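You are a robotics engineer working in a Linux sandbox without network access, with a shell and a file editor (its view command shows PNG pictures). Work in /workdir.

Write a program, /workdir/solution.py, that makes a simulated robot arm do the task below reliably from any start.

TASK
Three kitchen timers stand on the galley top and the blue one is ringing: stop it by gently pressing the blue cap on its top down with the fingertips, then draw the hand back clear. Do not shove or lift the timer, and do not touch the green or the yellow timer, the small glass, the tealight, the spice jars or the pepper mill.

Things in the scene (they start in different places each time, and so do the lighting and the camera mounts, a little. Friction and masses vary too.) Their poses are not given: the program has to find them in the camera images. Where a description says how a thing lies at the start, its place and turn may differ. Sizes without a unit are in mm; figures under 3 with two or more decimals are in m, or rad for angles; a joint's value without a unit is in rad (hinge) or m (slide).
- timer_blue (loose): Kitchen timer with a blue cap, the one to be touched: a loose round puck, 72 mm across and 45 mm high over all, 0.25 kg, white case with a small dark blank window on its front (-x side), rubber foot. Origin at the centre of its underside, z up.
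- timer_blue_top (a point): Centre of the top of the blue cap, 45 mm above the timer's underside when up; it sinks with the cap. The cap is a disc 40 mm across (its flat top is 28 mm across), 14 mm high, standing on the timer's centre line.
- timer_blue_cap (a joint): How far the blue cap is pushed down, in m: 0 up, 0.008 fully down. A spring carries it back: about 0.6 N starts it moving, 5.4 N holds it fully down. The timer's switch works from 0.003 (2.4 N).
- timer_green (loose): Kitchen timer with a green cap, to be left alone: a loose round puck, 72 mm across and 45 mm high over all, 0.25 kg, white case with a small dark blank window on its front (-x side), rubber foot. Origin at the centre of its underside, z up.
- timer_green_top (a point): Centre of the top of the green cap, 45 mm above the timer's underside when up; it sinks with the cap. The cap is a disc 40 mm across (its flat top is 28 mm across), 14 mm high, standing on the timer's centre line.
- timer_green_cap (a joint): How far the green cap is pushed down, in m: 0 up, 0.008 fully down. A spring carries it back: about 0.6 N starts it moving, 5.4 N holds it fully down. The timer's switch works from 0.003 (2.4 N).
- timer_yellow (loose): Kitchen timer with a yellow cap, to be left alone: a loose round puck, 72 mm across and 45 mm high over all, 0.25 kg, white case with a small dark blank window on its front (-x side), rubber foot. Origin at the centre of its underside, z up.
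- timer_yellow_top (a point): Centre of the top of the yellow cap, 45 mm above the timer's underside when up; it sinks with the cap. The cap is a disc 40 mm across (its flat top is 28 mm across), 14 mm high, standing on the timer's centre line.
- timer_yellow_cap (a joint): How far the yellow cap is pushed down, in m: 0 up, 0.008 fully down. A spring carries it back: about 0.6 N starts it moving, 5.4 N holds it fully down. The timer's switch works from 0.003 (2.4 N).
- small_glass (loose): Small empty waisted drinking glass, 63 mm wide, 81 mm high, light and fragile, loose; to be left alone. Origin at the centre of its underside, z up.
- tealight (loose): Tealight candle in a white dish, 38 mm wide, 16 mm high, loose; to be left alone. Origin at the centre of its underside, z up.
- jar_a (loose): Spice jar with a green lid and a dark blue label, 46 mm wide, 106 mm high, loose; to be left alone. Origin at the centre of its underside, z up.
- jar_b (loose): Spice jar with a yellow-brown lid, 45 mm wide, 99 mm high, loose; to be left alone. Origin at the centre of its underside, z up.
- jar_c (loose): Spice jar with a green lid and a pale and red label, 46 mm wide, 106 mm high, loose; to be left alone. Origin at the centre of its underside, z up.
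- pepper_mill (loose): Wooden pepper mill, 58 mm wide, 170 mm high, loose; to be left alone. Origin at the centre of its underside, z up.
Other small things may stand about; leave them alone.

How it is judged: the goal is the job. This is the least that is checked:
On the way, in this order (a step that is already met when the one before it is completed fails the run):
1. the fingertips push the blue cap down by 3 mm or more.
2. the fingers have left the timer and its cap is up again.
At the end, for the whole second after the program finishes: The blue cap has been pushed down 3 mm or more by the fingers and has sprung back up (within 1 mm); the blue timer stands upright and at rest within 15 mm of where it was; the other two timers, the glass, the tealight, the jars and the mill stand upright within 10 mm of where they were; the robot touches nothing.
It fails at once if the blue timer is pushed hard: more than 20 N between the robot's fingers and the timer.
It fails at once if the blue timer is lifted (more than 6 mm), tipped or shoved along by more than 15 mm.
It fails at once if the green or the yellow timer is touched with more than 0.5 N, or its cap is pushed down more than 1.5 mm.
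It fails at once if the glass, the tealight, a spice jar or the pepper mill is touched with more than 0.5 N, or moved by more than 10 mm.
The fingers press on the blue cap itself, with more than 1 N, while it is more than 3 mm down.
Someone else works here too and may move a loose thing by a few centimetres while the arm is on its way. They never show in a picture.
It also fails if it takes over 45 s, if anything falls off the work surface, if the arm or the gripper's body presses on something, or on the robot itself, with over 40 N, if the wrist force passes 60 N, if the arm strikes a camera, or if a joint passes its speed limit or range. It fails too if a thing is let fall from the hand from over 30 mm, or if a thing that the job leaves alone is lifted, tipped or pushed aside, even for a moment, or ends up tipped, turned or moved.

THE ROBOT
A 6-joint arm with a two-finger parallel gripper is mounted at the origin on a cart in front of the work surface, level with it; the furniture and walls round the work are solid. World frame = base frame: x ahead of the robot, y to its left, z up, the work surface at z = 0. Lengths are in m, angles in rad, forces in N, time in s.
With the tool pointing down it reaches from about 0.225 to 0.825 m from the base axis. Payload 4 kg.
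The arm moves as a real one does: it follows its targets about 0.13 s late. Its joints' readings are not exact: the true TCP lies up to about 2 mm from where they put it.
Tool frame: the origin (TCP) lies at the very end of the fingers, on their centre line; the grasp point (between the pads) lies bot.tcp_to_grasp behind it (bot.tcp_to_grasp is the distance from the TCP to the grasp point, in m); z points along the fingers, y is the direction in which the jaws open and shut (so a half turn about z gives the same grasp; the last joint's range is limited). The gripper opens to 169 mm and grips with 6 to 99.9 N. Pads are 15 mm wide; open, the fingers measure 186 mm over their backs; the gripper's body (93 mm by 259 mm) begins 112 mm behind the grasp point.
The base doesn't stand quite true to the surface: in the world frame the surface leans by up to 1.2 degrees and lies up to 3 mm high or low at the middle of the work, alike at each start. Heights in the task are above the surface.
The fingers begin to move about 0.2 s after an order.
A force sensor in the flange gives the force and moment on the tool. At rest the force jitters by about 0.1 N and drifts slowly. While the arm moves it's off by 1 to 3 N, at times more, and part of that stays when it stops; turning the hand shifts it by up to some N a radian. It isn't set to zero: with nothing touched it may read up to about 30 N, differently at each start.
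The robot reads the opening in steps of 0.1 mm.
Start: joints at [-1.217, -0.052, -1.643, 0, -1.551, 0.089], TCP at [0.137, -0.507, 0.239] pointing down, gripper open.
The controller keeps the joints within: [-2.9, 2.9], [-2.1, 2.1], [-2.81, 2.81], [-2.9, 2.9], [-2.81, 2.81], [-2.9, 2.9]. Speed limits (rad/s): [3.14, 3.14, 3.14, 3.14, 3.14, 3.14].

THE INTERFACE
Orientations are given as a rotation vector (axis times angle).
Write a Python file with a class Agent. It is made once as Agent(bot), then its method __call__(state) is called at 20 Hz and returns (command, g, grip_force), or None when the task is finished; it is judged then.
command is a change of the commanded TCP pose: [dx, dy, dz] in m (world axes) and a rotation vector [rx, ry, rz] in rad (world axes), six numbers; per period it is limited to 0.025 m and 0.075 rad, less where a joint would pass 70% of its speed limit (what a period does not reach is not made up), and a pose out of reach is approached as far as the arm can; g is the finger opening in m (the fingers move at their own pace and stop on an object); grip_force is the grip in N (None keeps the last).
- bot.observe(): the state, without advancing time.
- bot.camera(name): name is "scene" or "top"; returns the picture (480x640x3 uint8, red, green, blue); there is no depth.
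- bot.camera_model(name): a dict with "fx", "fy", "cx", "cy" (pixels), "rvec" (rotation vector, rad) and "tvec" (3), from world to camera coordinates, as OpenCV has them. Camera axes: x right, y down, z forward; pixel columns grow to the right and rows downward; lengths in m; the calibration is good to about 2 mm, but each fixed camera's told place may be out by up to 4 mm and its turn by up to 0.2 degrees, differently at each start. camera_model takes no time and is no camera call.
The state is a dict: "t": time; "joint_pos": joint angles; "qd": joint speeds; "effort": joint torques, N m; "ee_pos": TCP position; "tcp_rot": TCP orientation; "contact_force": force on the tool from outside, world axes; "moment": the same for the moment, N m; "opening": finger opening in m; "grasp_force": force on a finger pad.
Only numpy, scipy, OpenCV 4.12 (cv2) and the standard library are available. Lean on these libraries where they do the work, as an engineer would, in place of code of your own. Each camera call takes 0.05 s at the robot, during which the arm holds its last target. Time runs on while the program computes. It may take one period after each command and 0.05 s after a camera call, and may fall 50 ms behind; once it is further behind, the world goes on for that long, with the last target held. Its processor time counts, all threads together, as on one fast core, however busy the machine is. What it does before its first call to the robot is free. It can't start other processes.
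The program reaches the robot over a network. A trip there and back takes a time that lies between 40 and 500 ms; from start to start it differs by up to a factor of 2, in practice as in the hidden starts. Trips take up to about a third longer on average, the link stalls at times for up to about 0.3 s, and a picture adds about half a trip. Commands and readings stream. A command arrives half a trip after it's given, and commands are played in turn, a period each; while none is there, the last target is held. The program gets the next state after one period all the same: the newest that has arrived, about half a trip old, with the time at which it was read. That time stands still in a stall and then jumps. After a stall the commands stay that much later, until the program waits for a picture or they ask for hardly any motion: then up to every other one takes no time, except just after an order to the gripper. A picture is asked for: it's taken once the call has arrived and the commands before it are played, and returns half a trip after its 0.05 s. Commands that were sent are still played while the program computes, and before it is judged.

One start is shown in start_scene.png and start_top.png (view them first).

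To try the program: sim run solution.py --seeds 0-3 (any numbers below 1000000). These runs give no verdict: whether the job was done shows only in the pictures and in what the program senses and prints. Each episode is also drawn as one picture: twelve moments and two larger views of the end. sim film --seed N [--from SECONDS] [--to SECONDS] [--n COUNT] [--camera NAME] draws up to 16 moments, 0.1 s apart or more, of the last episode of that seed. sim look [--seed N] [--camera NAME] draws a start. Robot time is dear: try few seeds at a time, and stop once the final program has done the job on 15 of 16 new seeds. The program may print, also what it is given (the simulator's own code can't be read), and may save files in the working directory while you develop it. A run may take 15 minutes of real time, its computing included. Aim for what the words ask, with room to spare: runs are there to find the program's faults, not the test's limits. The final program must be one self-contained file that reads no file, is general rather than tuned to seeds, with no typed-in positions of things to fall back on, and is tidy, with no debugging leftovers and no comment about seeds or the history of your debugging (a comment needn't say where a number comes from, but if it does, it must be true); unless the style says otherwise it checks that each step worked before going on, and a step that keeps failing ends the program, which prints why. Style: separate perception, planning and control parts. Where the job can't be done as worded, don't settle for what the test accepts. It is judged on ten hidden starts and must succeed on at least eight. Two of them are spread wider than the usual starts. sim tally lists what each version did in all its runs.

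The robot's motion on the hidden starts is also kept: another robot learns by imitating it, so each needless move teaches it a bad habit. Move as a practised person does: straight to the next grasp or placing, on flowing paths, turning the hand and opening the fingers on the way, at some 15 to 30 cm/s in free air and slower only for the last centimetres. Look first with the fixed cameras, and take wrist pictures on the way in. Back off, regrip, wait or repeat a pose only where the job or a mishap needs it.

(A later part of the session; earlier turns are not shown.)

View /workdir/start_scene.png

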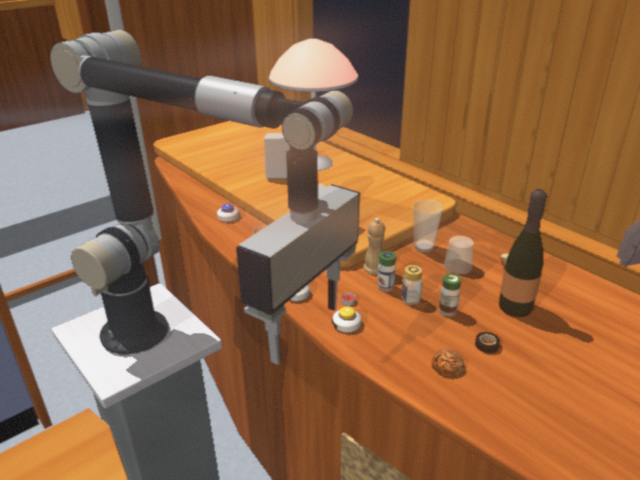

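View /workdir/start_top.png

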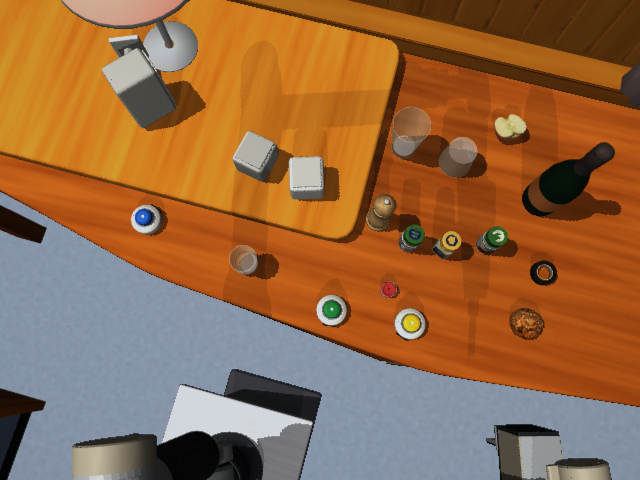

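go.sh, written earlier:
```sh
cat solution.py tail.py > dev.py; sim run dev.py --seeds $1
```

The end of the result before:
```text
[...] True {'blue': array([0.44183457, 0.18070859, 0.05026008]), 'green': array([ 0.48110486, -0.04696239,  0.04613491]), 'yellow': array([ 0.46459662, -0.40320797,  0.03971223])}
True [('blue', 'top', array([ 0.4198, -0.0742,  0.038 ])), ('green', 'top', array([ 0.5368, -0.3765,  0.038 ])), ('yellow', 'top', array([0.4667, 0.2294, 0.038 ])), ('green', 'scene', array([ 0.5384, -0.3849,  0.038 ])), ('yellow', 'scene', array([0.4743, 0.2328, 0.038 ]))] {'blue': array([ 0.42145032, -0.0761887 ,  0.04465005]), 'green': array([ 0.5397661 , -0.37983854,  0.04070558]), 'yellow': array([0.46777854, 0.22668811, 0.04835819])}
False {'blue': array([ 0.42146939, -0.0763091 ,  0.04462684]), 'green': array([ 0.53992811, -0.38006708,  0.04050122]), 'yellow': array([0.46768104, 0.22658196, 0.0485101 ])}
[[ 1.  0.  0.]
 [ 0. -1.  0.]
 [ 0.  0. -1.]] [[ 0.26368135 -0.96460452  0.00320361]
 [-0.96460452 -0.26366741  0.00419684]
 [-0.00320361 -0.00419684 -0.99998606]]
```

```bash
cd /workdir; sed -i '/np.array(\[\[0, s, 0\]/d' solution.py; bash go.sh 0-2
cat > t_log.py <<'E'
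import pickle,sys,glob,numpy as np
for f in sys.argv[1:]:
    L,P=pickle.load(open(f,'rb')); print(f,[(p[0],p[1]) for p in P])
    for i,s in enumerate(L):
        if s['ee_pos'][2]<0.1 and (s['ee_pos'][2]<0.07 or i%2==0) or i%8==0: print(i,'%.2f'%s['t'],(s['cmd']*1e3).round(1),(s['ee_pos']*1e3).round(1),s['contact_force'].round(2),'%.3f'%s['opening'])
E
```

```text
seed 0: ran (10.01 s)
  peaks (forces smoothed over 0.04 s; joint_speed as a share of its limit): {'wrist_N': 4.1, 'joint_speed': 0.27}
  printed:
    {'blue': array([0.44201852, 0.18080898, 0.05000187]), 'green': array([ 0.48113482, -0.04685069,  0.04607826]), 'yellow': array([ 0.46443801, -0.40293514,  0.03997201])}
    False {'blue': array([0.44186051, 0.18043706, 0.05058201]), 'green': array([ 0.48094122, -0.04706875,  0.04654891]), 'yellow': array([ 0.46444433, -0.40318942,  0.0402677 ])}
    True {'blue': array([0.44176807, 0.18070071, 0.04963789]), 'green': array([ 0.48112258, -0.0469279 ,  0.04588199]), 'yellow': array([ 0.46455274, -0.4033011 ,  0.03998601])}
    d/r1799221297_32701.pkl
seed 1: ran (9.15 s)
  peaks (forces smoothed over 0.04 s; joint_speed as a share of its limit): {'wrist_N': 3.9, 'joint_speed': 0.23}
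  printed:
    {'blue': array([ 0.42145032, -0.0761887 ,  0.04465005]), 'green': array([ 0.5397661 , -0.37983854,  0.04070558]), 'yellow': array([0.46777854, 0.22668811, 0.04835819])}
    True {'blue': array([ 0.42134775, -0.07659839,  0.0442598 ]), 'green': array([ 0.53994568, -0.37999374,  0.04048807]), 'yellow': array([0.4677508 , 0.22666596, 0.04834912])}
    True {'blue': array([ 0.42167429, -0.07650014,  0.04452468]), 'green': array([ 0.5399739 , -0.37999864,  0.04050887]), 'yellow': array([0.46770296, 0.22664783, 0.0484571 ])}
    d/r1799221296_8758.pkl
seed 2: ran (8.34 s)
  peaks (forces smoothed over 0.04 s; joint_speed as a share of its limit): {'wrist_N': 4.25, 'joint_speed': 0.26}
  printed:
    {'blue': array([ 0.40508689, -0.36478084,  0.04149055]), 'green': array([ 0.4465216 , -0.06341234,  0.04512865]), 'yellow': array([0.43702409, 0.19668766, 0.04823162])}
    True {'blue': array([ 0.4048544 , -0.36494147,  0.04074132]), 'green': array([ 0.4463472 , -0.06317436,  0.04512104]), 'yellow': array([0.43681323, 0.19644687, 0.0488091 ])}
    True {'blue': array([ 0.40507194, -0.36482015,  0.04127274]), 'green': array([ 0.44639338, -0.06329738,  0.0451407 ]), 'yellow': array([0.43696425, 0.19665175, 0.0484321 ])}
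    d/r1799221297_2457.pkl
seed 0 drawn, picture: /workdir/pics/film_5_0.png
seed 1 drawn, picture: /workdir/pics/film_5_1.png
seed 2 drawn, picture: /workdir/pics/film_5_2.png
3 run
```

```bash
cd /workdir; python3 t_log.py d/r*_32701.pkl d/r*_2457.pkl; python3 -c "
import pickle,glob,cv2,numpy as np
im=[]
for f in ['32701','8758','2457']:
  L,P=pickle.load(open(glob.glob('d/r*_'+f+'.pkl')[0],'rb')); im.append(P[2][2][60:400,100:480,::-1])
cv2.imwrite('m0.png',cv2.resize(np.hstack(im),None,fx=1.7,fy=1.7,interpolation=cv2.INTER_CUBIC))"
```

View /workdir/m0.png

View /workdir/pics/film_5_0.png

```text
d/r1799221297_32701.pkl [('top', 0.1333), ('scene', 0.2667), ('scene', 3.6833), ('scene', 8.6667)]
0 0.00 [ 140.3 -502.9  236.9] [ 139.2 -505.4  237. ] [  3.27   6.14 -10.28] 0.169
8 0.70 [ 166.9 -442.5  233.6] [ 143.1 -495.8  238.1] [  1.64   4.55 -10.31] 0.150
16 1.11 [ 211.7 -341.1  228. ] [ 182.1 -408.7  234.1] [  2.17   6.23 -10.64] 0.047
24 1.50 [ 256.4 -239.8  221.9] [ 226.2 -308.   228.6] [  0.61   6.81 -10.46] 0.001
32 1.91 [ 301.1 -138.5  214.7] [ 271.6 -204.5  222.1] [ -0.96   4.79 -10.3 ] 0.001
40 2.30 [345.8 -37.3 205.1] [ 313.9 -105.   214.8] [-3.04  5.09 -9.68] 0.001
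48 2.71 [390.1  63.1 189.4] [357.3  -2.4 201.2] [ -3.99   3.59 -11.02] 0.001
56 3.10 [431.8 157.5 151.1] [401.   95.1 181.7] [-3.48  3.3  -9.56] 0.001
64 3.51 [442.  180.8  99.3] [436.8 174.9 128.2] [ -2.76   4.14 -10.86] 0.001
70 3.98 [441.9 180.5  71.9] [440.5 180.4  98.7] [-4.37  2.78 -8.71] 0.001
72 4.08 [441.9 180.4  64.2] [440.4 180.1  90.4] [-3.87  2.01 -9.59] 0.001
74 4.19 [441.9 180.4  62.1] [440.  179.6  78.8] [ -3.89   2.   -10.19] 0.001
76 4.29 [441.9 180.4  61.1] [439.7 179.1  69.6] [ -4.41   2.69 -11.06] 0.001
77 4.34 [441.9 180.4  60.6] [439.6 179.   66.7] [ -4.47   2.39 -11.29] 0.001
78 4.39 [441.9 180.4  60.1] [439.7 179.   65. ] [ -4.4    2.66 -10.73] 0.001
79 4.44 [441.9 180.4  59.6] [439.8 179.1  63.9] [ -3.91   2.52 -10.34] 0.001
80 4.49 [441.9 180.4  59.1] [440.  179.1  63.3] [ -4.09   2.8  -10.28] 0.001
81 4.54 [441.9 180.4  58.6] [440.1 179.2  62.8] [-4.1   2.69 -9.93] 0.001
82 4.58 [441.9 180.4  58.1] [440.2 179.1  62.4] [ -3.89   2.56 -10.01] 0.001
83 4.64 [441.9 180.4  57.6] [440.2 179.1  61.8] [-3.98  2.42 -9.98] 0.001
84 4.68 [441.9 180.4  57.1] [440.2 179.1  61.4] [-4.55  2.28 -9.65] 0.001
85 4.73 [441.9 180.4  56.6] [440.2 179.1  60.9] [-4.02  2.42 -9.91] 0.001
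86 4.78 [441.9 180.4  56.1] [440.2 179.1  60.4] [ -4.3   2.5 -10.3] 0.001
87 4.83 [441.9 180.4  55.6] [440.2 179.1  59.8] [ -4.17   2.5  -10.11] 0.001
88 4.88 [441.9 180.4  55.1] [440.2 179.1  59.3] [ -4.16   2.53 -10.03] 0.001
89 4.94 [441.9 180.4  54.6] [440.1 179.1  58.7] [-3.95  2.76 -9.94] 0.001
90 4.99 [441.9 180.4  54.1] [440.1 179.1  58.2] [ -3.89   2.4  -10.03] 0.001
91 5.04 [441.9 180.4  53.6] [440.1 179.1  57.7] [ -4.3    2.22 -10.09] 0.001
92 5.08 [441.9 180.4  53.1] [440.1 179.1  57.3] [ -4.06   2.52 -10.09] 0.001
93 5.13 [441.9 180.4  52.6] [440.1 179.1  56.8] [ -4.47   2.37 -10.22] 0.001
94 5.18 [441.9 180.4  52.1] [440.1 179.1  56.3] [ -4.2    2.35 -10.13] 0.001
95 5.23 [441.9 180.4  51.6] [440.1 179.1  55.8] [-4.06  2.3  -9.72] 0.001
96 5.28 [441.9 180.4  51.1] [440.1 179.1  55.3] [ -3.91   2.41 -10.1 ] 0.001
97 5.34 [441.9 180.4  50.6] [440.1 179.1  54.7] [-4.09  2.58 -9.97] 0.001
98 5.39 [441.9 180.4  50.1] [440.1 179.1  54.2] [ -4.2    2.81 -10.06] 0.001
99 5.44 [441.9 180.4  49.6] [440.1 179.1  53.7] [-4.37  2.54 -9.71] 0.001
100 5.48 [441.9 180.4  49.1] [440.1 179.1  53.2] [ -4.07   2.52 -10.03] 0.001
101 5.54 [441.9 180.4  48.6] [440.1 179.1  52.7] [ -3.96   2.36 -10.21] 0.001
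102 5.59 [441.9 180.4  48.1] [440.1 179.1  52.2] [ -4.55   2.68 -10.07] 0.001
103 5.63 [441.9 180.4  47.6] [440.1 179.1  51.7] [-4.36  2.7  -9.99] 0.001
104 5.68 [441.9 180.4  47.1] [440.1 179.1  51.2] [-3.85  2.55 -9.75] 0.001
105 5.74 [441.9 180.4  46.6] [440.1 179.1  50.7] [-3.68  2.5  -9.75] 0.001
106 5.78 [441.9 180.4  46.1] [440.1 179.1  50.2] [-3.98  2.37 -9.94] 0.001
107 5.84 [441.9 180.4  45.6] [440.1 179.1  49.7] [ -3.68   2.5  -10.09] 0.001
108 5.89 [441.9 180.4  45.1] [440.1 179.1  49.2] [-4.13  2.45 -9.92] 0.001
109 5.94 [441.9 180.4  44.6] [440.1 179.1  48.7] [ -3.83   2.55 -10.2 ] 0.001
110 5.98 [441.9 180.4  44.1] [440.1 179.1  48.2] [-4.11  2.66 -9.83] 0.001
111 6.04 [441.9 180.4  43.6] [440.1 179.1  47.7] [-4.06  2.59 -9.29] 0.001
112 6.08 [441.9 180.4  43.1] [440.1 179.1  47.3] [-4.19  3.06 -9.44] 0.001
113 6.14 [441.9 180.4  42.6] [440.1 179.1  46.8] [-4.35  2.88 -8.88] 0.001
114 6.18 [441.9 180.4  42.1] [440.1 179.1  46.4] [-4.34  2.85 -8.51] 0.001
115 6.23 [441.9 180.4  41.6] [440.1 179.1  46. ] [-4.45  2.69 -8.29] 0.001
116 6.28 [441.9 180.4  41.1] [440.1 179.1  45.5] [-4.78  2.97 -8.36] 0.001
117 6.33 [441.9 180.4  40.6] [440.1 179.1  45. ] [-4.39  2.99 -7.75] 0.001
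118 6.39 [441.9 180.4  40.6] [440.1 179.1  44.5] [-4.35  2.87 -7.39] 0.001
119 6.44 [441.9 180.4  40.6] [440.1 179.1  44. ] [-4.65  3.34 -7.26] 0.001
120 6.48 [441.9 180.4  40.6] [440.1 179.1  43.6] [-4.76  3.28 -6.77] 0.001
121 6.54 [441.9 180.4  40.6] [440.1 179.1  43. ] [-4.79  3.26 -6.58] 0.001
122 6.59 [441.9 180.4  40.6] [440.1 179.1  42.7] [-4.71  3.52 -6.6 ] 0.001
123 6.63 [441.9 180.4  40.6] [440.1 179.1  42.5] [-4.83  3.61 -6.2 ] 0.001
124 6.69 [441.9 180.4  40.6] [440.1 179.1  42.4] [-4.68  3.57 -6.11] 0.001
125 6.74 [441.9 180.4  40.6] [440.1 179.1  42.4] [-4.78  3.7  -6.16] 0.001
126 6.78 [441.9 180.4  40.6] [440.1 179.1  42.3] [-4.73  3.4  -6.12] 0.001
127 6.83 [441.9 180.4  40.6] [440.1 179.1  42.3] [-5.1   3.76 -6.02] 0.001
128 6.88 [441.9 180.4  40.6] [440.1 179.1  42.2] [-4.9   3.68 -6.18] 0.001
129 6.94 [441.9 180.4  40.6] [440.1 179.1  42.2] [-4.82  3.71 -6.15] 0.001
130 6.99 [441.9 180.4  41.5] [440.1 179.1  42.2] [-4.54  3.77 -5.98] 0.001
131 7.03 [441.8 180.4  43.8] [440.1 179.1  42.2] [-4.68  3.35 -6.11] 0.001
132 7.08 [441.8 180.4  47.8] [440.1 179.1  42.2] [-4.53  3.62 -6.28] 0.001
133 7.14 [441.7 180.4  53.4] [440.1 179.1  42.2] [-4.71  3.61 -5.91] 0.001
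134 7.18 [441.4 180.2  60.6] [440.1 179.1  42.1] [-5.03  3.83 -6.06] 0.001
135 7.24 [440.8 180.   69.3] [440.1 179.1  42.2] [-4.47  3.81 -7.28] 0.001
136 7.28 [439.9 179.6  78.9] [439.8 178.9  43.3] [-2.11  3.56 -8.66] 0.001
137 7.33 [438.6 179.1  88.3] [439.  178.5  46.3] [ -2.94   3.03 -10.78] 0.001
138 7.39 [437.  178.5  97.7] [437.7 177.8  52. ] [ -4.45   2.8  -11.42] 0.001
139 7.44 [434.9 177.6 107. ] [437.2 177.5  59. ] [ -4.74   3.27 -12.39] 0.001
140 7.49 [432.4 176.6 116.2] [437.2 177.5  67.5] [ -3.63   3.46 -10.53] 0.001
142 7.58 [425.4 173.7 133.7] [436.1 176.9  84.5] [ -2.89   2.8  -11.36] 0.001
144 7.68 [415.4 169.7 149.5] [433.  175.3 103.1] [ -4.48   2.68 -10.5 ] 0.001
152 8.08 [386.3 157.8 170.6] [399.6 161.7 165.5] [-3.75  3.22 -9.5 ] 0.001
160 8.48 [386.3 157.8 170.6] [384.7 156.2 172. ] [ -3.73   2.6  -10.3 ] 0.001
d/r1799221297_2457.pkl [('top', 0.1583), ('scene', 0.3583), ('scene', 2.275), ('scene', 6.9917)]
0 0.00 [ 140.7 -504.6  236.8] [ 139.2 -505.4  237. ] [-0.25 -2.19 -8.85] 0.169
8 0.76 [ 198.  -474.3  228.7] [ 146.8 -502.9  237.8] [-1.48 -3.32 -8.72] 0.153
16 1.15 [ 293.6 -423.7  211.8] [ 222.5 -463.   227.3] [-0.87 -2.67 -7.36] 0.056
24 1.56 [ 381.6 -377.2  170. ] [ 320.7 -411.1  208.3] [-0.62  0.17 -9.1 ] 0.001
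32 1.96 [ 405.1 -364.8   94.8] [ 396.8 -372.2  148.6] [ 0.15 -0.47 -8.01] 0.001
36 2.38 [ 405.  -364.8   84.6] [ 403.7 -365.2   94.8] [-0.68 -0.39 -9.07] 0.001
38 2.48 [ 404.9 -364.9   73.7] [ 404.  -365.6   94. ] [-0.7  -0.64 -8.39] 0.001
40 2.58 [ 404.9 -364.9   62.5] [ 404.2 -365.9   91.4] [-0.57 -0.2  -7.01] 0.001
42 2.67 [ 404.9 -364.9   54.4] [ 404.1 -366.    83.9] [-1.14 -0.28 -8.14] 0.001
44 2.77 [ 404.9 -364.9   52.2] [ 403.5 -365.8   74.4] [-0.76  0.26 -9.02] 0.001
45 2.83 [ 404.9 -364.9   51.7] [ 403.3 -365.9   68.2] [-1.46 -0.59 -9.25] 0.001
46 2.88 [ 404.9 -364.9   51.2] [ 403.1 -365.8   63.3] [-0.91 -0.2  -9.36] 0.001
47 2.92 [ 404.9 -364.9   50.7] [ 402.9 -365.8   59.2] [-0.93  0.21 -9.59] 0.001
48 2.98 [ 404.9 -364.9   50.2] [ 402.8 -365.8   56.4] [-0.52 -0.57 -9.21] 0.001
49 3.02 [ 404.9 -364.9   49.7] [ 402.8 -365.9   54.8] [-0.51 -0.74 -9.2 ] 0.001
50 3.08 [ 404.9 -364.9   49.2] [ 402.9 -366.    53.9] [-0.65 -0.64 -8.62] 0.001
51 3.12 [ 404.9 -364.9   48.7] [ 403.  -366.2   53.3] [-0.65 -0.51 -8.63] 0.001
52 3.17 [ 404.9 -364.9   48.2] [ 403.1 -366.3   52.9] [-0.29 -0.26 -8.43] 0.001
53 3.23 [ 404.9 -364.9   47.7] [ 403.1 -366.4   52.3] [-0.6  -0.76 -8.31] 0.001
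54 3.27 [ 404.9 -364.9   47.2] [ 403.1 -366.4   51.8] [-0.69 -0.54 -8.58] 0.001
55 3.33 [ 404.9 -364.9   46.7] [ 403.1 -366.4   51.3] [-0.38 -0.69 -7.96] 0.001
56 3.38 [ 404.9 -364.9   46.2] [ 403.1 -366.4   50.8] [-0.43 -0.49 -7.99] 0.001
57 3.42 [ 404.9 -364.9   45.7] [ 403.1 -366.4   50.3] [-0.33 -0.67 -8.31] 0.001
58 3.48 [ 404.9 -364.9   45.2] [ 403.1 -366.3   49.8] [-0.62 -0.48 -8.19] 0.001
59 3.52 [ 404.9 -364.9   44.7] [ 403.1 -366.3   49.2] [-0.35 -0.63 -8.51] 0.001
60 3.58 [ 404.9 -364.9   44.2] [ 403.1 -366.3   48.7] [-0.4  -0.33 -8.09] 0.001
61 3.62 [ 404.9 -364.9   43.7] [ 403.1 -366.3   48.3] [-0.61 -0.59 -8.04] 0.001
62 3.67 [ 404.9 -364.9   43.2] [ 403.1 -366.3   47.7] [-0.73 -0.79 -8.17] 0.001
63 3.72 [ 404.9 -364.9   42.7] [ 403.1 -366.3   47.3] [-0.81 -0.74 -8.3 ] 0.001
64 3.77 [ 404.9 -364.9   42.2] [ 403.1 -366.3   46.7] [-0.91 -0.23 -8.15] 0.001
65 3.83 [ 404.9 -364.9   41.7] [ 403.  -366.3   46.2] [-0.68 -0.32 -8.09] 0.001
66 3.87 [ 404.9 -364.9   41.2] [ 403.  -366.3   45.8] [-0.58 -0.54 -7.98] 0.001
67 3.92 [ 404.9 -364.9   40.7] [ 403.  -366.3   45.2] [-0.53 -0.2  -7.96] 0.001
68 3.97 [ 404.9 -364.9   40.2] [ 403.  -366.3   44.7] [-0.75 -0.51 -8.28] 0.001
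69 4.02 [ 404.9 -364.9   39.7] [ 403.  -366.3   44.2] [-0.79 -0.44 -8.8 ] 0.001
70 4.07 [ 404.9 -364.9   39.2] [ 403.  -366.3   43.7] [-0.05 -0.66 -8.51] 0.001
71 4.12 [ 404.9 -364.9   38.7] [ 403.  -366.3   43.2] [-0.68 -0.74 -8.18] 0.001
72 4.17 [ 404.9 -364.9   38.2] [ 403.  -366.3   42.7] [-0.91 -0.54 -8.21] 0.001
73 4.22 [ 404.9 -364.9   37.7] [ 403.  -366.3   42.2] [-0.48 -0.25 -8.24] 0.001
74 4.28 [ 404.9 -364.9   37.2] [ 403.  -366.3   41.7] [-0.4  -0.39 -8.28] 0.001
75 4.32 [ 404.9 -364.9   36.7] [ 403.  -366.3   41.2] [-0.54 -0.19 -8.16] 0.001
76 4.38 [ 404.9 -364.9   36.2] [ 403.  -366.3   40.7] [-0.51 -0.19 -7.59] 0.001
77 4.42 [ 404.9 -364.9   35.7] [ 403.  -366.3   40.3] [-0.76 -0.14 -7.14] 0.001
78 4.47 [ 404.9 -364.9   35.2] [ 403.  -366.3   39.8] [-0.65  0.38 -6.92] 0.001
79 4.52 [ 404.9 -364.9   34.7] [ 403.  -366.3   39.4] [-0.8   0.22 -6.66] 0.001
80 4.57 [ 404.9 -364.9   34.2] [ 403.  -366.3   38.9] [-0.58  0.49 -6.49] 0.001
81 4.62 [ 404.9 -364.9   33.7] [ 403.  -366.3   38.4] [-0.65  0.42 -6.28] 0.001
82 4.67 [ 404.9 -364.9   33.7] [ 403.  -366.3   37.9] [-0.77  0.44 -5.71] 0.001
83 4.72 [ 404.9 -364.9   33.7] [ 403.  -366.3   37.4] [-0.52  0.57 -5.57] 0.001
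84 4.77 [ 404.9 -364.9   33.7] [ 403.  -366.3   37. ] [-0.69  1.07 -5.57] 0.001
85 4.83 [ 404.9 -364.9   33.7] [ 403.  -366.3   36.4] [-0.67  1.24 -5.5 ] 0.001
86 4.88 [ 404.9 -364.9   33.7] [ 403.  -366.3   36. ] [-0.44  0.76 -5.07] 0.001
87 4.92 [ 404.9 -364.9   33.7] [ 403.  -366.3   35.7] [-0.88  0.97 -4.82] 0.001
88 4.97 [ 404.9 -364.9   33.7] [ 403.  -366.3   35.6] [-0.97  1.04 -4.88] 0.001
89 5.03 [ 404.9 -364.9   33.7] [ 403.  -366.3   35.5] [-0.61  1.   -4.71] 0.001
90 5.08 [ 404.9 -364.9   33.7] [ 403.  -366.3   35.4] [-0.91  1.44 -4.62] 0.001
91 5.12 [ 404.9 -364.9   33.7] [ 403.  -366.3   35.4] [-0.7   1.16 -4.64] 0.001
92 5.17 [ 404.9 -364.9   33.7] [ 403.  -366.3   35.4] [-0.94  1.57 -4.69] 0.001
93 5.22 [ 404.9 -364.9   33.7] [ 403.  -366.3   35.4] [-1.27  1.32 -4.71] 0.001
94 5.28 [ 404.9 -364.9   34.7] [ 403.  -366.3   35.3] [-0.96  1.15 -4.46] 0.001
95 5.33 [ 404.8 -364.9   36.9] [ 403.  -366.3   35.3] [-0.79  1.26 -4.42] 0.001
96 5.38 [ 404.8 -364.9   40.9] [ 403.  -366.3   35.3] [-0.86  1.59 -4.56] 0.001
97 5.42 [ 404.7 -364.8   46.5] [ 403.  -366.3   35.3] [-0.95  1.38 -4.56] 0.001
98 5.47 [ 404.5 -364.6   53.7] [ 403.  -366.3   35.3] [-0.75  1.33 -4.43] 0.001
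99 5.53 [ 404.  -364.2   62.5] [ 403.  -366.3   35.3] [-1.15  1.31 -4.56] 0.001
100 5.58 [ 403.3 -363.5   72. ] [ 403.  -366.2   35.6] [-0.03  0.47 -5.71] 0.001
101 5.62 [ 402.3 -362.6   81.5] [ 403.  -366.2   37.4] [ 0.64 -0.65 -7.96] 0.001
102 5.67 [ 401.  -361.4   90.9] [ 402.5 -365.9   41.4] [  0.24  -1.32 -10.27] 0.001
103 5.72 [ 399.3 -359.9  100.2] [ 401.4 -365.    47.1] [ -0.07  -0.8  -10.24] 0.001
104 5.78 [ 397.2 -358.1  109.3] [ 400.3 -364.2   54.8] [-0.39 -0.84 -9.73] 0.001
105 5.83 [ 394.7 -355.8  118.2] [ 400.  -363.9   63.7] [-0.31 -0.41 -9.55] 0.001
106 5.88 [ 391.6 -353.   126.9] [ 399.9 -363.9   73.1] [-0.19 -1.42 -9.1 ] 0.001
108 5.97 [ 383.7 -345.8  142.6] [ 398.3 -362.7   92. ] [-0.68 -0.33 -9.4 ] 0.001
112 6.17 [ 365.3 -329.3  161.1] [ 388.4 -354.3  127.7] [-0.09 -0.32 -8.98] 0.001
120 6.58 [ 360.3 -324.8  163.7] [ 360.2 -328.4  165.4] [-0.59 -0.39 -9.24] 0.001
```

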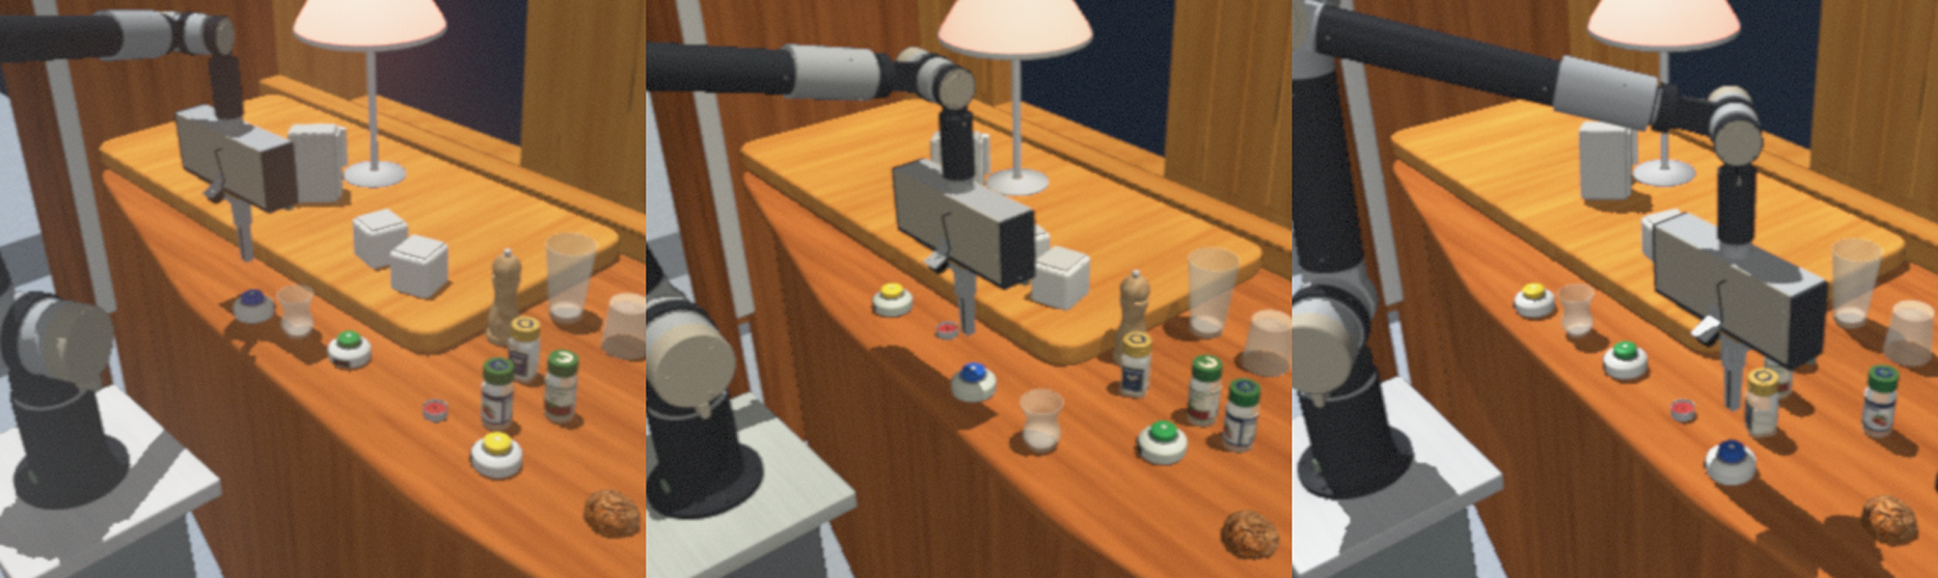

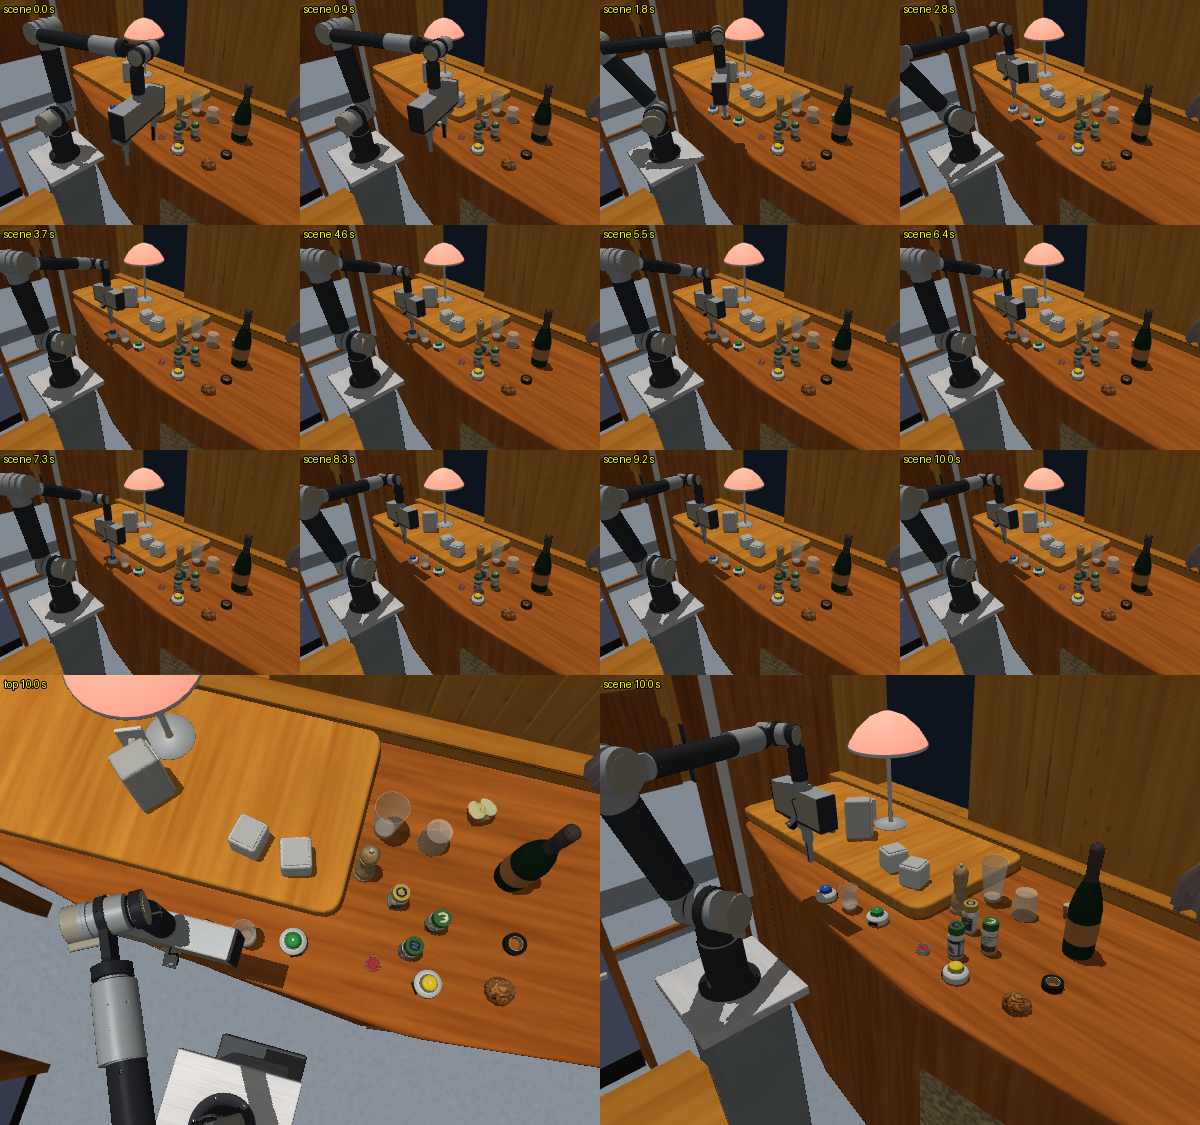

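```bash
cd /workdir; python3 -c "
import pickle,glob,cv2,numpy as np
np.set_printoptions(linewidth=200)
L,P=pickle.load(open(glob.glob('d/r*_32701.pkl')[0],'rb'))
for s in L[:7]: print(s['t'],s['ee_pos'])
im=P[2][2][226:250,237:261]; h=cv2.cvtColor(im,cv2.COLOR_RGB2HSV)
for k in range(3): print(h[2:20,:,k])
print(im[...,2].astype(int)[2:20]-im[...,:2].mean(2).astype(int)[2:20])
"; python3 t_log.py d/r*_8758.pkl | awk 'NR>8' | head -70
```

```text
0.0 [ 0.13919783 -0.50536259  0.23699902]
0.35 [ 0.13920475 -0.50538823  0.2370356 ]
0.4 [ 0.13920619 -0.50538787  0.23703536]
0.45 [ 0.13921066 -0.50538717  0.23703694]
0.5 [ 0.13937487 -0.50543684  0.23756129]
0.5583 [ 0.13973023 -0.50563213  0.23839914]
0.6 [ 0.13964075 -0.50420144  0.23858068]
[[ 12  12  12  12  13  12  12  13  13  13  12  12  12  12  12  12  12  12  12  12  12  12  12  12]
 [ 12  12  12  12  12  12  13  12  12  12  11  11  11  10  11  11  12  12  12  13  12  12  12  13]
 [ 13  13  12  12  13  12  12  11  10   6 179 173 173 176   4   8  11  12  13  12  12  12  12  12]
 [ 13  12  12  12  12  12   9   3 167 140 130 128 124 128 136 154   0  10  12  12  13  12  12  12]
 [ 13  13  12  12  12   7 170 139 126 122 122 124 120 123 123 123 150   3  11  12  12  12  12  12]
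 [ 13  12  12  12   9 168 128 122 121 121 120 124 123 122 119 122 131 169   9  12  12  12  12  13]
 [ 13  13  13  10   3 140 121 121 118 122 120 121 120 121 120 122 123 130   4  12  11  12  12  12]
 [ 13  12  13  11 178 128 121 121 118 119 121 119 121 121 120 122 123 124 159  13  12  12  11  12]
 [ 12  11  12  14 176 128 122 121 120 119 119 120 120 118 122 121 123 129 174  10  14  12  12  11]
 [ 12  13  13  15   9 138 125 119 120 120 120 120 121 118 121 124 125 132   0  16  16  18  10  11]
 [ 13  14  13  15  12 171 126 125 123 119 119 119 120 123 125 133 155   9  13  15  15  18  15  12]
 [ 12  16  21  18  14  17   0 150 132 131 129 130 128 143 165   9  12  20  15  18  18  16  17  13]
 [ 11  14  19  19  16  18  20  15  10  10   5   0   8  14  19  14  20  16  14  15  22  15  19  13]
 [ 14  11  22  13  13  15  21  12  17  10  21  18  17  21  12  21  13  18  16  16  18  22  13  12]
 [ 12  15  14  20  17  18  20  15  14  18  19  18  30  20  15  12  15  18  21  20  18  21  17  13]
 [ 10  11  14  20  18  14  15  17  22  18  18  18  18  22  21  16  14  18  15  15  21  23  14  12]
 [ 11  11  18  19  14  23  16  16  19  16  21  17  18  15  17  16  17  17  16  16  16  19  17  11]
 [ 11  10  13  18  22  18  19  17  18  21  20  21  12  18  20  16  18  23  21  21  16  14  13  14]]
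[[183 180 178 178 178 183 179 182 179 179 176 181 179 176 179 180 181 178 181 180 181 181 179 178]
 [181 178 179 181 179 179 183 177 179 169 163 159 155 156 167 170 176 180 181 184 180 180 180 179]
 [179 180 181 180 185 179 181 162 143 110  74  75  75  86  96 127 148 172 179 179 183 180 182 185]
 [180 182 179 181 176 168 140 100  69  56  53  48  61  73  64  58  78 140 174 177 184 180 178 180]
 [179 180 175 176 166 119  77  70  83  69  41  35  59  90  86  79  54 101 155 171 176 176 179 180]
 [178 177 175 167 129  62  80  89  89  79  67  63  77  90  90  91  86  67 116 142 163 172 179 180]
 [179 173 166 138  79  57  85  91  98  99  84  90  87  96  87  87  87  62  47  91 114 144 162 176]
 [174 158 125  83  39  60  85  91  91  95  96  95  95  89  88  89  85  64  19  39  59  87 126 155]
 [156 113  67  41  19  54  86  91  91  96  93  89  88  96  95  88  81  55  14  27  34  46  87 132]
 [125  71  33  26  18  35  76  90  87  92  93  86  99  98  90  75  62  28  15  28  22  29  48  90]
 [ 95  49  28  21  24  20  39  68  81  83  84  76  77  81  63  40  18  18  20  25  20  20  28  64]
 [ 77  34  20  24  23  21  19  11  28  31  38  41  30  23  22  17  22  19  20  20  25  25  28  40]
 [ 68  29  21  22  22  20  19  17  20  21  14  16  19  24  24  22  18  21  21  23  22  20  22  36]
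 [ 66  31  21  17  18  19  20  20  18  18  20  20  18  20  19  19  17  19  21  21  20  22  28  39]
 [ 68  28  21  17  17  19  17  23  20  19  15  19  15  23  23  19  23  19  19  18  19  20  28  53]
 [ 71  28  21  17  19  21  19  17  21  19  19  19  19  21  19  21  21  19  19  23  19  26  27  53]
 [ 91  34  24  21  21  17  21  24  15  20  13  17  18  19  17  21  17  17  21  25  21  22  33  61]
 [133  74  27  23  21  19  21  17  19  19  17  13  19  19  23  21  19  18  19  20  22  26  48  94]]
[[196 198 198 199 200 199 202 202 206 208 207 207 205 203 202 198 199 199 194 197 197 199 202 205]
 [200 200 198 197 199 201 198 200 194 190 189 189 192 190 189 192 193 195 197 195 196 197 200 201]
 [206 203 200 198 197 197 192 184 168 142 127 122 125 125 133 147 172 187 197 198 196 195 195 196]
 [210 207 204 199 198 185 167 135 111  95 102 102 104  98  96  92 124 166 192 200 193 195 198 196]
 [215 210 205 190 177 148 116  98 101 100 107 108 104  99  98 100  95 142 187 200 200 198 194 193]
 [214 205 181 148 125  98  99 100 103 103 103 101 103 102  99 101  98 110 154 188 196 199 198 197]
 [197 178 146 122 103  89 102 101  99 100 100 102 100  98 103 103 100  94 115 145 174 190 202 200]
 [144 136 124 113 105  98 102 104 104 102 101 105 105 103 104 103  99  95  96 119 146 168 190 201]
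 [116 117 121 119 105  95  98 104 106 106 107 109 107 101  99 102  95  93  94 113 129 140 164 182]
 [116 119 123 118 101  87  94 102 105 105 104 107 103 102  99  98  90  90 102 120 129 132 138 155]
 [116 125 129 122 106  91  91  94  98  98 100 101 100  95  93  90  86 101 113 124 129 129 127 128]
 [120 126 128 128 123 109  95  92  90  90  93  93  94  90  94 105 116 123 127 129 131 132 127 120]
 [124 130 131 130 130 125 122 118 113 111 107 109 108 115 119 128 129 132 131 132 129 130 126 112]
 [120 131 133 133 131 133 130 130 131 129 129 128 127 129 132 133 134 133 135 134 129 129 129 118]
 [117 127 133 133 132 135 133 135 137 137 133 136 134 133 136 137 136 135 135 129 132 130 126 124]
 [118 127 131 132 133 135 135 135 136 137 135 136 134 136 137 136 135 134 132 132 133 128 124 121]
 [120 126 125 132 134 132 136 137 135 138 135 136 138 135 136 136 133 132 132 131 131 129 123 118]
 [146 135 133 132 133 134 133 134 134 134 135 134 135 133 135 134 131 128 133 130 127 128 121 120]]
[[ -99  -99  -97  -98  -99 -100 -100 -102 -103 -103 -101 -104 -100  -98  -99  -99  -99  -97  -97  -98  -98  -99  -99 -100]
 [-100  -98  -97  -98  -99  -99 -101  -98  -95  -88  -83  -80  -79  -77  -85  -88  -93  -97  -99 -100  -97  -98  -98 -100]
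 [-103 -101 -100  -98 -102  -97  -95  -80  -62  -37  -17  -10   -9  -16  -28  -46  -67  -88  -98  -97  -99  -97  -97 -100]
 [-105 -104 -101  -99  -96  -85  -60  -29   -2   14   18   17   24   25   18    8  -19  -60  -91  -97  -99  -97  -97  -97]
 [-107 -105  -99  -92  -80  -42   -5   19   30   26   17   14   24   33   32   30   10  -31  -78  -94  -97  -97  -96  -95]
 [-106 -100  -87  -67  -40   -2   27   34   36   32   27   24   30   35   35   35   27   -3  -46  -73  -88  -94  -97  -98]
 [ -99  -86  -67  -44  -17   14   34   36   37   38   33   36   34   37   35   34   33   19  -12  -36  -53  -75  -89  -97]
 [ -70  -59  -43  -25   -7   20   34   37   36   38   38   39   39   36   36   35   32   23    2  -13  -24  -40  -65  -85]
 [ -49  -35  -22  -14   -3   18   32   37   38   40   39   38   37   37   36   35   29   17   -1   -8  -12  -17  -39  -65]
 [ -40  -23  -11   -9   -4    9   26   36   36   38   38   36   40   38   35   27   20    8   -3  -10   -8  -12  -17  -37]
 [ -30  -17  -10   -7   -7   -1   13   23   30   32   33   30   30   29   21   11    2   -4   -6   -9   -7   -8  -10  -22]
 [ -25  -13   -8   -9   -8   -7   -3    2    8    9   12   13   10    5    0   -4   -7   -7   -7   -8  -10  -10  -11  -13]
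 [ -22  -11   -9   -9   -8   -8   -7   -6   -6   -6   -3   -3   -5   -8   -9   -8   -7   -8   -8   -9   -9   -7   -9  -11]
 [ -22  -11   -9   -6   -6   -7   -8   -7   -7   -6   -8   -8   -7   -8   -7   -8   -6   -8   -8   -8   -8   -9  -10  -12]
 [ -21  -10   -8   -7   -7   -8   -7   -9   -8   -8   -6   -8   -8  -10   -9   -7   -9   -8   -8   -7   -8   -8  -11  -18]
 [ -22   -9   -8   -7   -8   -8   -7   -7   -9   -8   -8   -8   -8   -9   -8   -8   -8   -8   -7   -9   -8  -11   -9  -17]
 [ -29  -11   -9   -9   -8   -8   -8  -10   -6   -8   -6   -7   -8   -7   -7   -8   -7   -7   -8  -10   -8   -9  -12  -19]
 [ -52  -26  -10   -9   -9   -8   -9   -7   -8   -8   -7   -6   -7   -8  -10   -8   -8   -8   -8   -8   -8   -9  -16  -32]]
50 3.19 [421.4 -76.3  87.8] [419.8 -76.5  97.7] [ 2.52 -0.69 -2.84] 0.001
52 3.28 [421.4 -76.5  77. ] [420.1 -76.6  97.1] [ 2.52 -0.37 -2.15] 0.001
54 3.39 [421.4 -76.6  65.9] [420.3 -76.9  95. ] [ 2.37 -0.72 -1.33] 0.001
56 3.49 [421.3 -76.6  57.9] [420.2 -77.3  88.5] [ 2.55 -0.83 -2.23] 0.001
58 3.59 [421.3 -76.6  55.8] [419.7 -77.6  78.8] [ 2.38 -0.5  -2.84] 0.001
60 3.67 [421.3 -76.6  54.8] [419.4 -77.7  70.1] [ 2.1  -0.66 -3.11] 0.001
61 3.74 [421.3 -76.6  54.3] [419.2 -77.8  64. ] [ 2.83 -0.37 -3.08] 0.001
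62 3.79 [421.3 -76.6  53.8] [419.  -77.9  60.8] [ 2.63 -0.31 -3.22] 0.001
63 3.84 [421.3 -76.6  53.3] [419.  -77.9  58.8] [ 2.19 -0.5  -2.91] 0.001
64 3.88 [421.3 -76.6  52.8] [419.2 -77.9  57.8] [ 2.47 -0.66 -2.47] 0.001
65 3.94 [421.3 -76.6  52.3] [419.4 -77.9  57. ] [ 2.37 -0.63 -2.51] 0.001
66 3.99 [421.3 -76.6  51.8] [419.5 -78.   56.5] [ 2.04 -0.57 -2.17] 0.001
67 4.04 [421.3 -76.6  51.3] [419.6 -78.   56. ] [ 2.09 -0.22 -2.17] 0.001
68 4.09 [421.3 -76.6  50.8] [419.7 -78.   55.5] [ 2.26 -0.19 -2.55] 0.001
69 4.14 [421.3 -76.6  50.3] [419.7 -78.   55. ] [ 2.39 -0.23 -2.22] 0.001
70 4.18 [421.3 -76.6  49.8] [419.7 -78.   54.6] [ 2.38 -0.64 -2.24] 0.001
71 4.24 [421.3 -76.6  49.3] [419.6 -78.   54. ] [ 2.39 -0.44 -2.31] 0.001
72 4.28 [421.3 -76.6  48.8] [419.6 -78.   53.5] [ 2.23 -0.41 -2.48] 0.001
73 4.34 [421.3 -76.6  48.3] [419.6 -78.   52.9] [ 2.22 -0.56 -2.37] 0.001
74 4.39 [421.3 -76.6  47.8] [419.6 -77.9  52.4] [ 1.99 -0.55 -2.22] 0.001
75 4.44 [421.3 -76.6  47.3] [419.6 -77.9  51.9] [ 2.22 -0.79 -2.25] 0.001
76 4.49 [421.3 -76.6  46.8] [419.6 -77.9  51.4] [ 2.3  -0.47 -2.32] 0.001
77 4.54 [421.3 -76.6  46.3] [419.6 -77.9  50.9] [ 2.26 -0.65 -2.39] 0.001
78 4.59 [421.3 -76.6  45.8] [419.6 -77.9  50.4] [ 2.29 -0.65 -2.4 ] 0.001
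79 4.64 [421.3 -76.6  45.3] [419.6 -77.9  49.9] [ 2.43 -0.76 -2.01] 0.001
80 4.69 [421.3 -76.6  44.8] [419.6 -77.9  49.3] [ 2.31 -0.82 -2.34] 0.001
81 4.74 [421.3 -76.6  44.3] [419.6 -77.9  48.8] [ 2.7  -0.63 -2.27] 0.001
82 4.79 [421.3 -76.6  43.8] [419.6 -77.9  48.3] [ 2.26 -0.46 -1.96] 0.001
83 4.84 [421.3 -76.6  43.3] [419.6 -77.9  47.8] [ 2.56 -0.58 -2.1 ] 0.001
84 4.89 [421.3 -76.6  42.8] [419.6 -77.9  47.3] [ 2.48 -0.44 -2.02] 0.001
85 4.94 [421.3 -76.6  42.3] [419.6 -77.9  46.8] [ 2.74 -0.54 -2.07] 0.001
86 4.99 [421.3 -76.6  41.8] [419.6 -77.9  46.3] [ 2.19 -1.01 -2.06] 0.001
87 5.04 [421.3 -76.6  41.3] [419.6 -77.9  45.8] [ 2.23 -0.47 -1.87] 0.001
88 5.09 [421.3 -76.6  40.8] [419.6 -77.9  45.3] [ 2.2  -0.6  -1.93] 0.001
89 5.14 [421.3 -76.6  40.3] [419.6 -77.9  44.8] [ 2.63 -0.66 -1.82] 0.001
90 5.18 [421.3 -76.6  39.8] [419.6 -77.9  44.5] [ 2.3  -0.23 -1.06] 0.001
91 5.24 [421.3 -76.6  39.3] [419.6 -77.9  44. ] [ 2.15  0.01 -1.21] 0.001
92 5.29 [421.3 -76.6  38.8] [419.6 -77.9  43.5] [ 2.07 -0.23 -0.88] 0.001
93 5.33 [421.3 -76.6  38.3] [419.6 -77.9  43.2] [ 2.15 -0.17 -0.41] 0.001
94 5.39 [421.3 -76.6  37.8] [419.6 -77.9  42.6] [ 2.2  -0.02 -0.5 ] 0.001
95 5.44 [421.3 -76.6  37.8] [419.6 -77.9  42.1] [ 2.48 -0.1   0.21] 0.001
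96 5.49 [421.3 -76.6  37.8] [419.5 -77.9  41.6] [2.57 0.09 0.06] 0.001
97 5.53 [421.3 -76.6  37.8] [419.5 -77.9  41.2] [2.62 0.26 0.79] 0.001
98 5.59 [421.3 -76.6  37.8] [419.5 -77.9  40.6] [2.41 0.53 0.68] 0.001
99 5.64 [421.3 -76.6  37.8] [419.5 -77.9  40.2] [2.41 0.53 0.68] 0.001
100 5.69 [421.3 -76.6  37.8] [419.5 -77.9  39.8] [2.16 0.4  1.11] 0.001
101 5.73 [421.3 -76.6  37.8] [419.5 -77.9  39.7] [2.23 0.68 1.37] 0.001
102 5.79 [421.3 -76.6  37.8] [419.5 -77.9  39.6] [2.18 0.44 1.26] 0.001
103 5.83 [421.3 -76.6  37.8] [419.5 -77.9  39.5] [2.24 0.47 1.53] 0.001
104 5.89 [421.3 -76.6  37.8] [419.5 -77.9  39.5] [2.08 0.63 1.33] 0.001
105 5.94 [421.3 -76.6  37.8] [419.5 -77.9  39.4] [2.09 0.7  1.65] 0.001
106 5.98 [421.3 -76.6  37.8] [419.5 -77.9  39.4] [2.01 0.52 1.6 ] 0.001
107 6.04 [421.3 -76.6  38.7] [419.5 -77.9  39.4] [2.27 0.52 1.58] 0.001
108 6.09 [421.3 -76.6  41. ] [419.5 -77.9  39.4] [2.19 0.73 1.44] 0.001
109 6.13 [421.3 -76.6  45. ] [419.5 -77.9  39.3] [2.39 0.78 1.63] 0.001
110 6.19 [421.1 -76.6  50.6] [419.5 -77.9  39.3] [2.27 0.59 1.44] 0.001
111 6.23 [420.8 -76.5  57.8] [419.5 -77.9  39.3] [2.31 0.72 1.37] 0.001
112 6.28 [420.2 -76.4  66.5] [419.5 -77.9  39.3] [2.16 0.61 1.79] 0.001
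113 6.34 [419.2 -76.2  76. ] [419.5 -77.9  39.5] [1.97 0.72 0.53] 0.001
114 6.39 [417.9 -76.   85.5] [419.3 -77.9  40.9] [ 3.86  0.14 -1.31] 0.001
115 6.44 [416.2 -75.7  94.9] [418.6 -78.   44.4] [ 3.9  -0.52 -3.5 ] 0.001
116 6.48 [414.  -75.3 104.2] [417.4 -77.9  48.5] [ 2.6  -0.72 -5.09] 0.001
117 6.53 [411.3 -74.8 113.3] [416.3 -77.8  55.2] [ 2.34 -0.24 -4.44] 0.001
118 6.59 [407.9 -74.2 122.3] [415.7 -77.8  65. ] [ 2.21 -0.73 -3.73] 0.001
120 6.68 [399.  -72.5 139.1] [415.4 -77.8  81.8] [ 2.41 -1.59 -3.22] 0.001
128 7.09 [362.3 -65.9 167.8] [386.  -72.5 152.3] [ 2.44 -0.32 -1.72] 0.001
136 7.49 [362.3 -65.9 167.8] [360.9 -67.6 169.4] [ 2.45 -0.64 -2.74] 0.001
```

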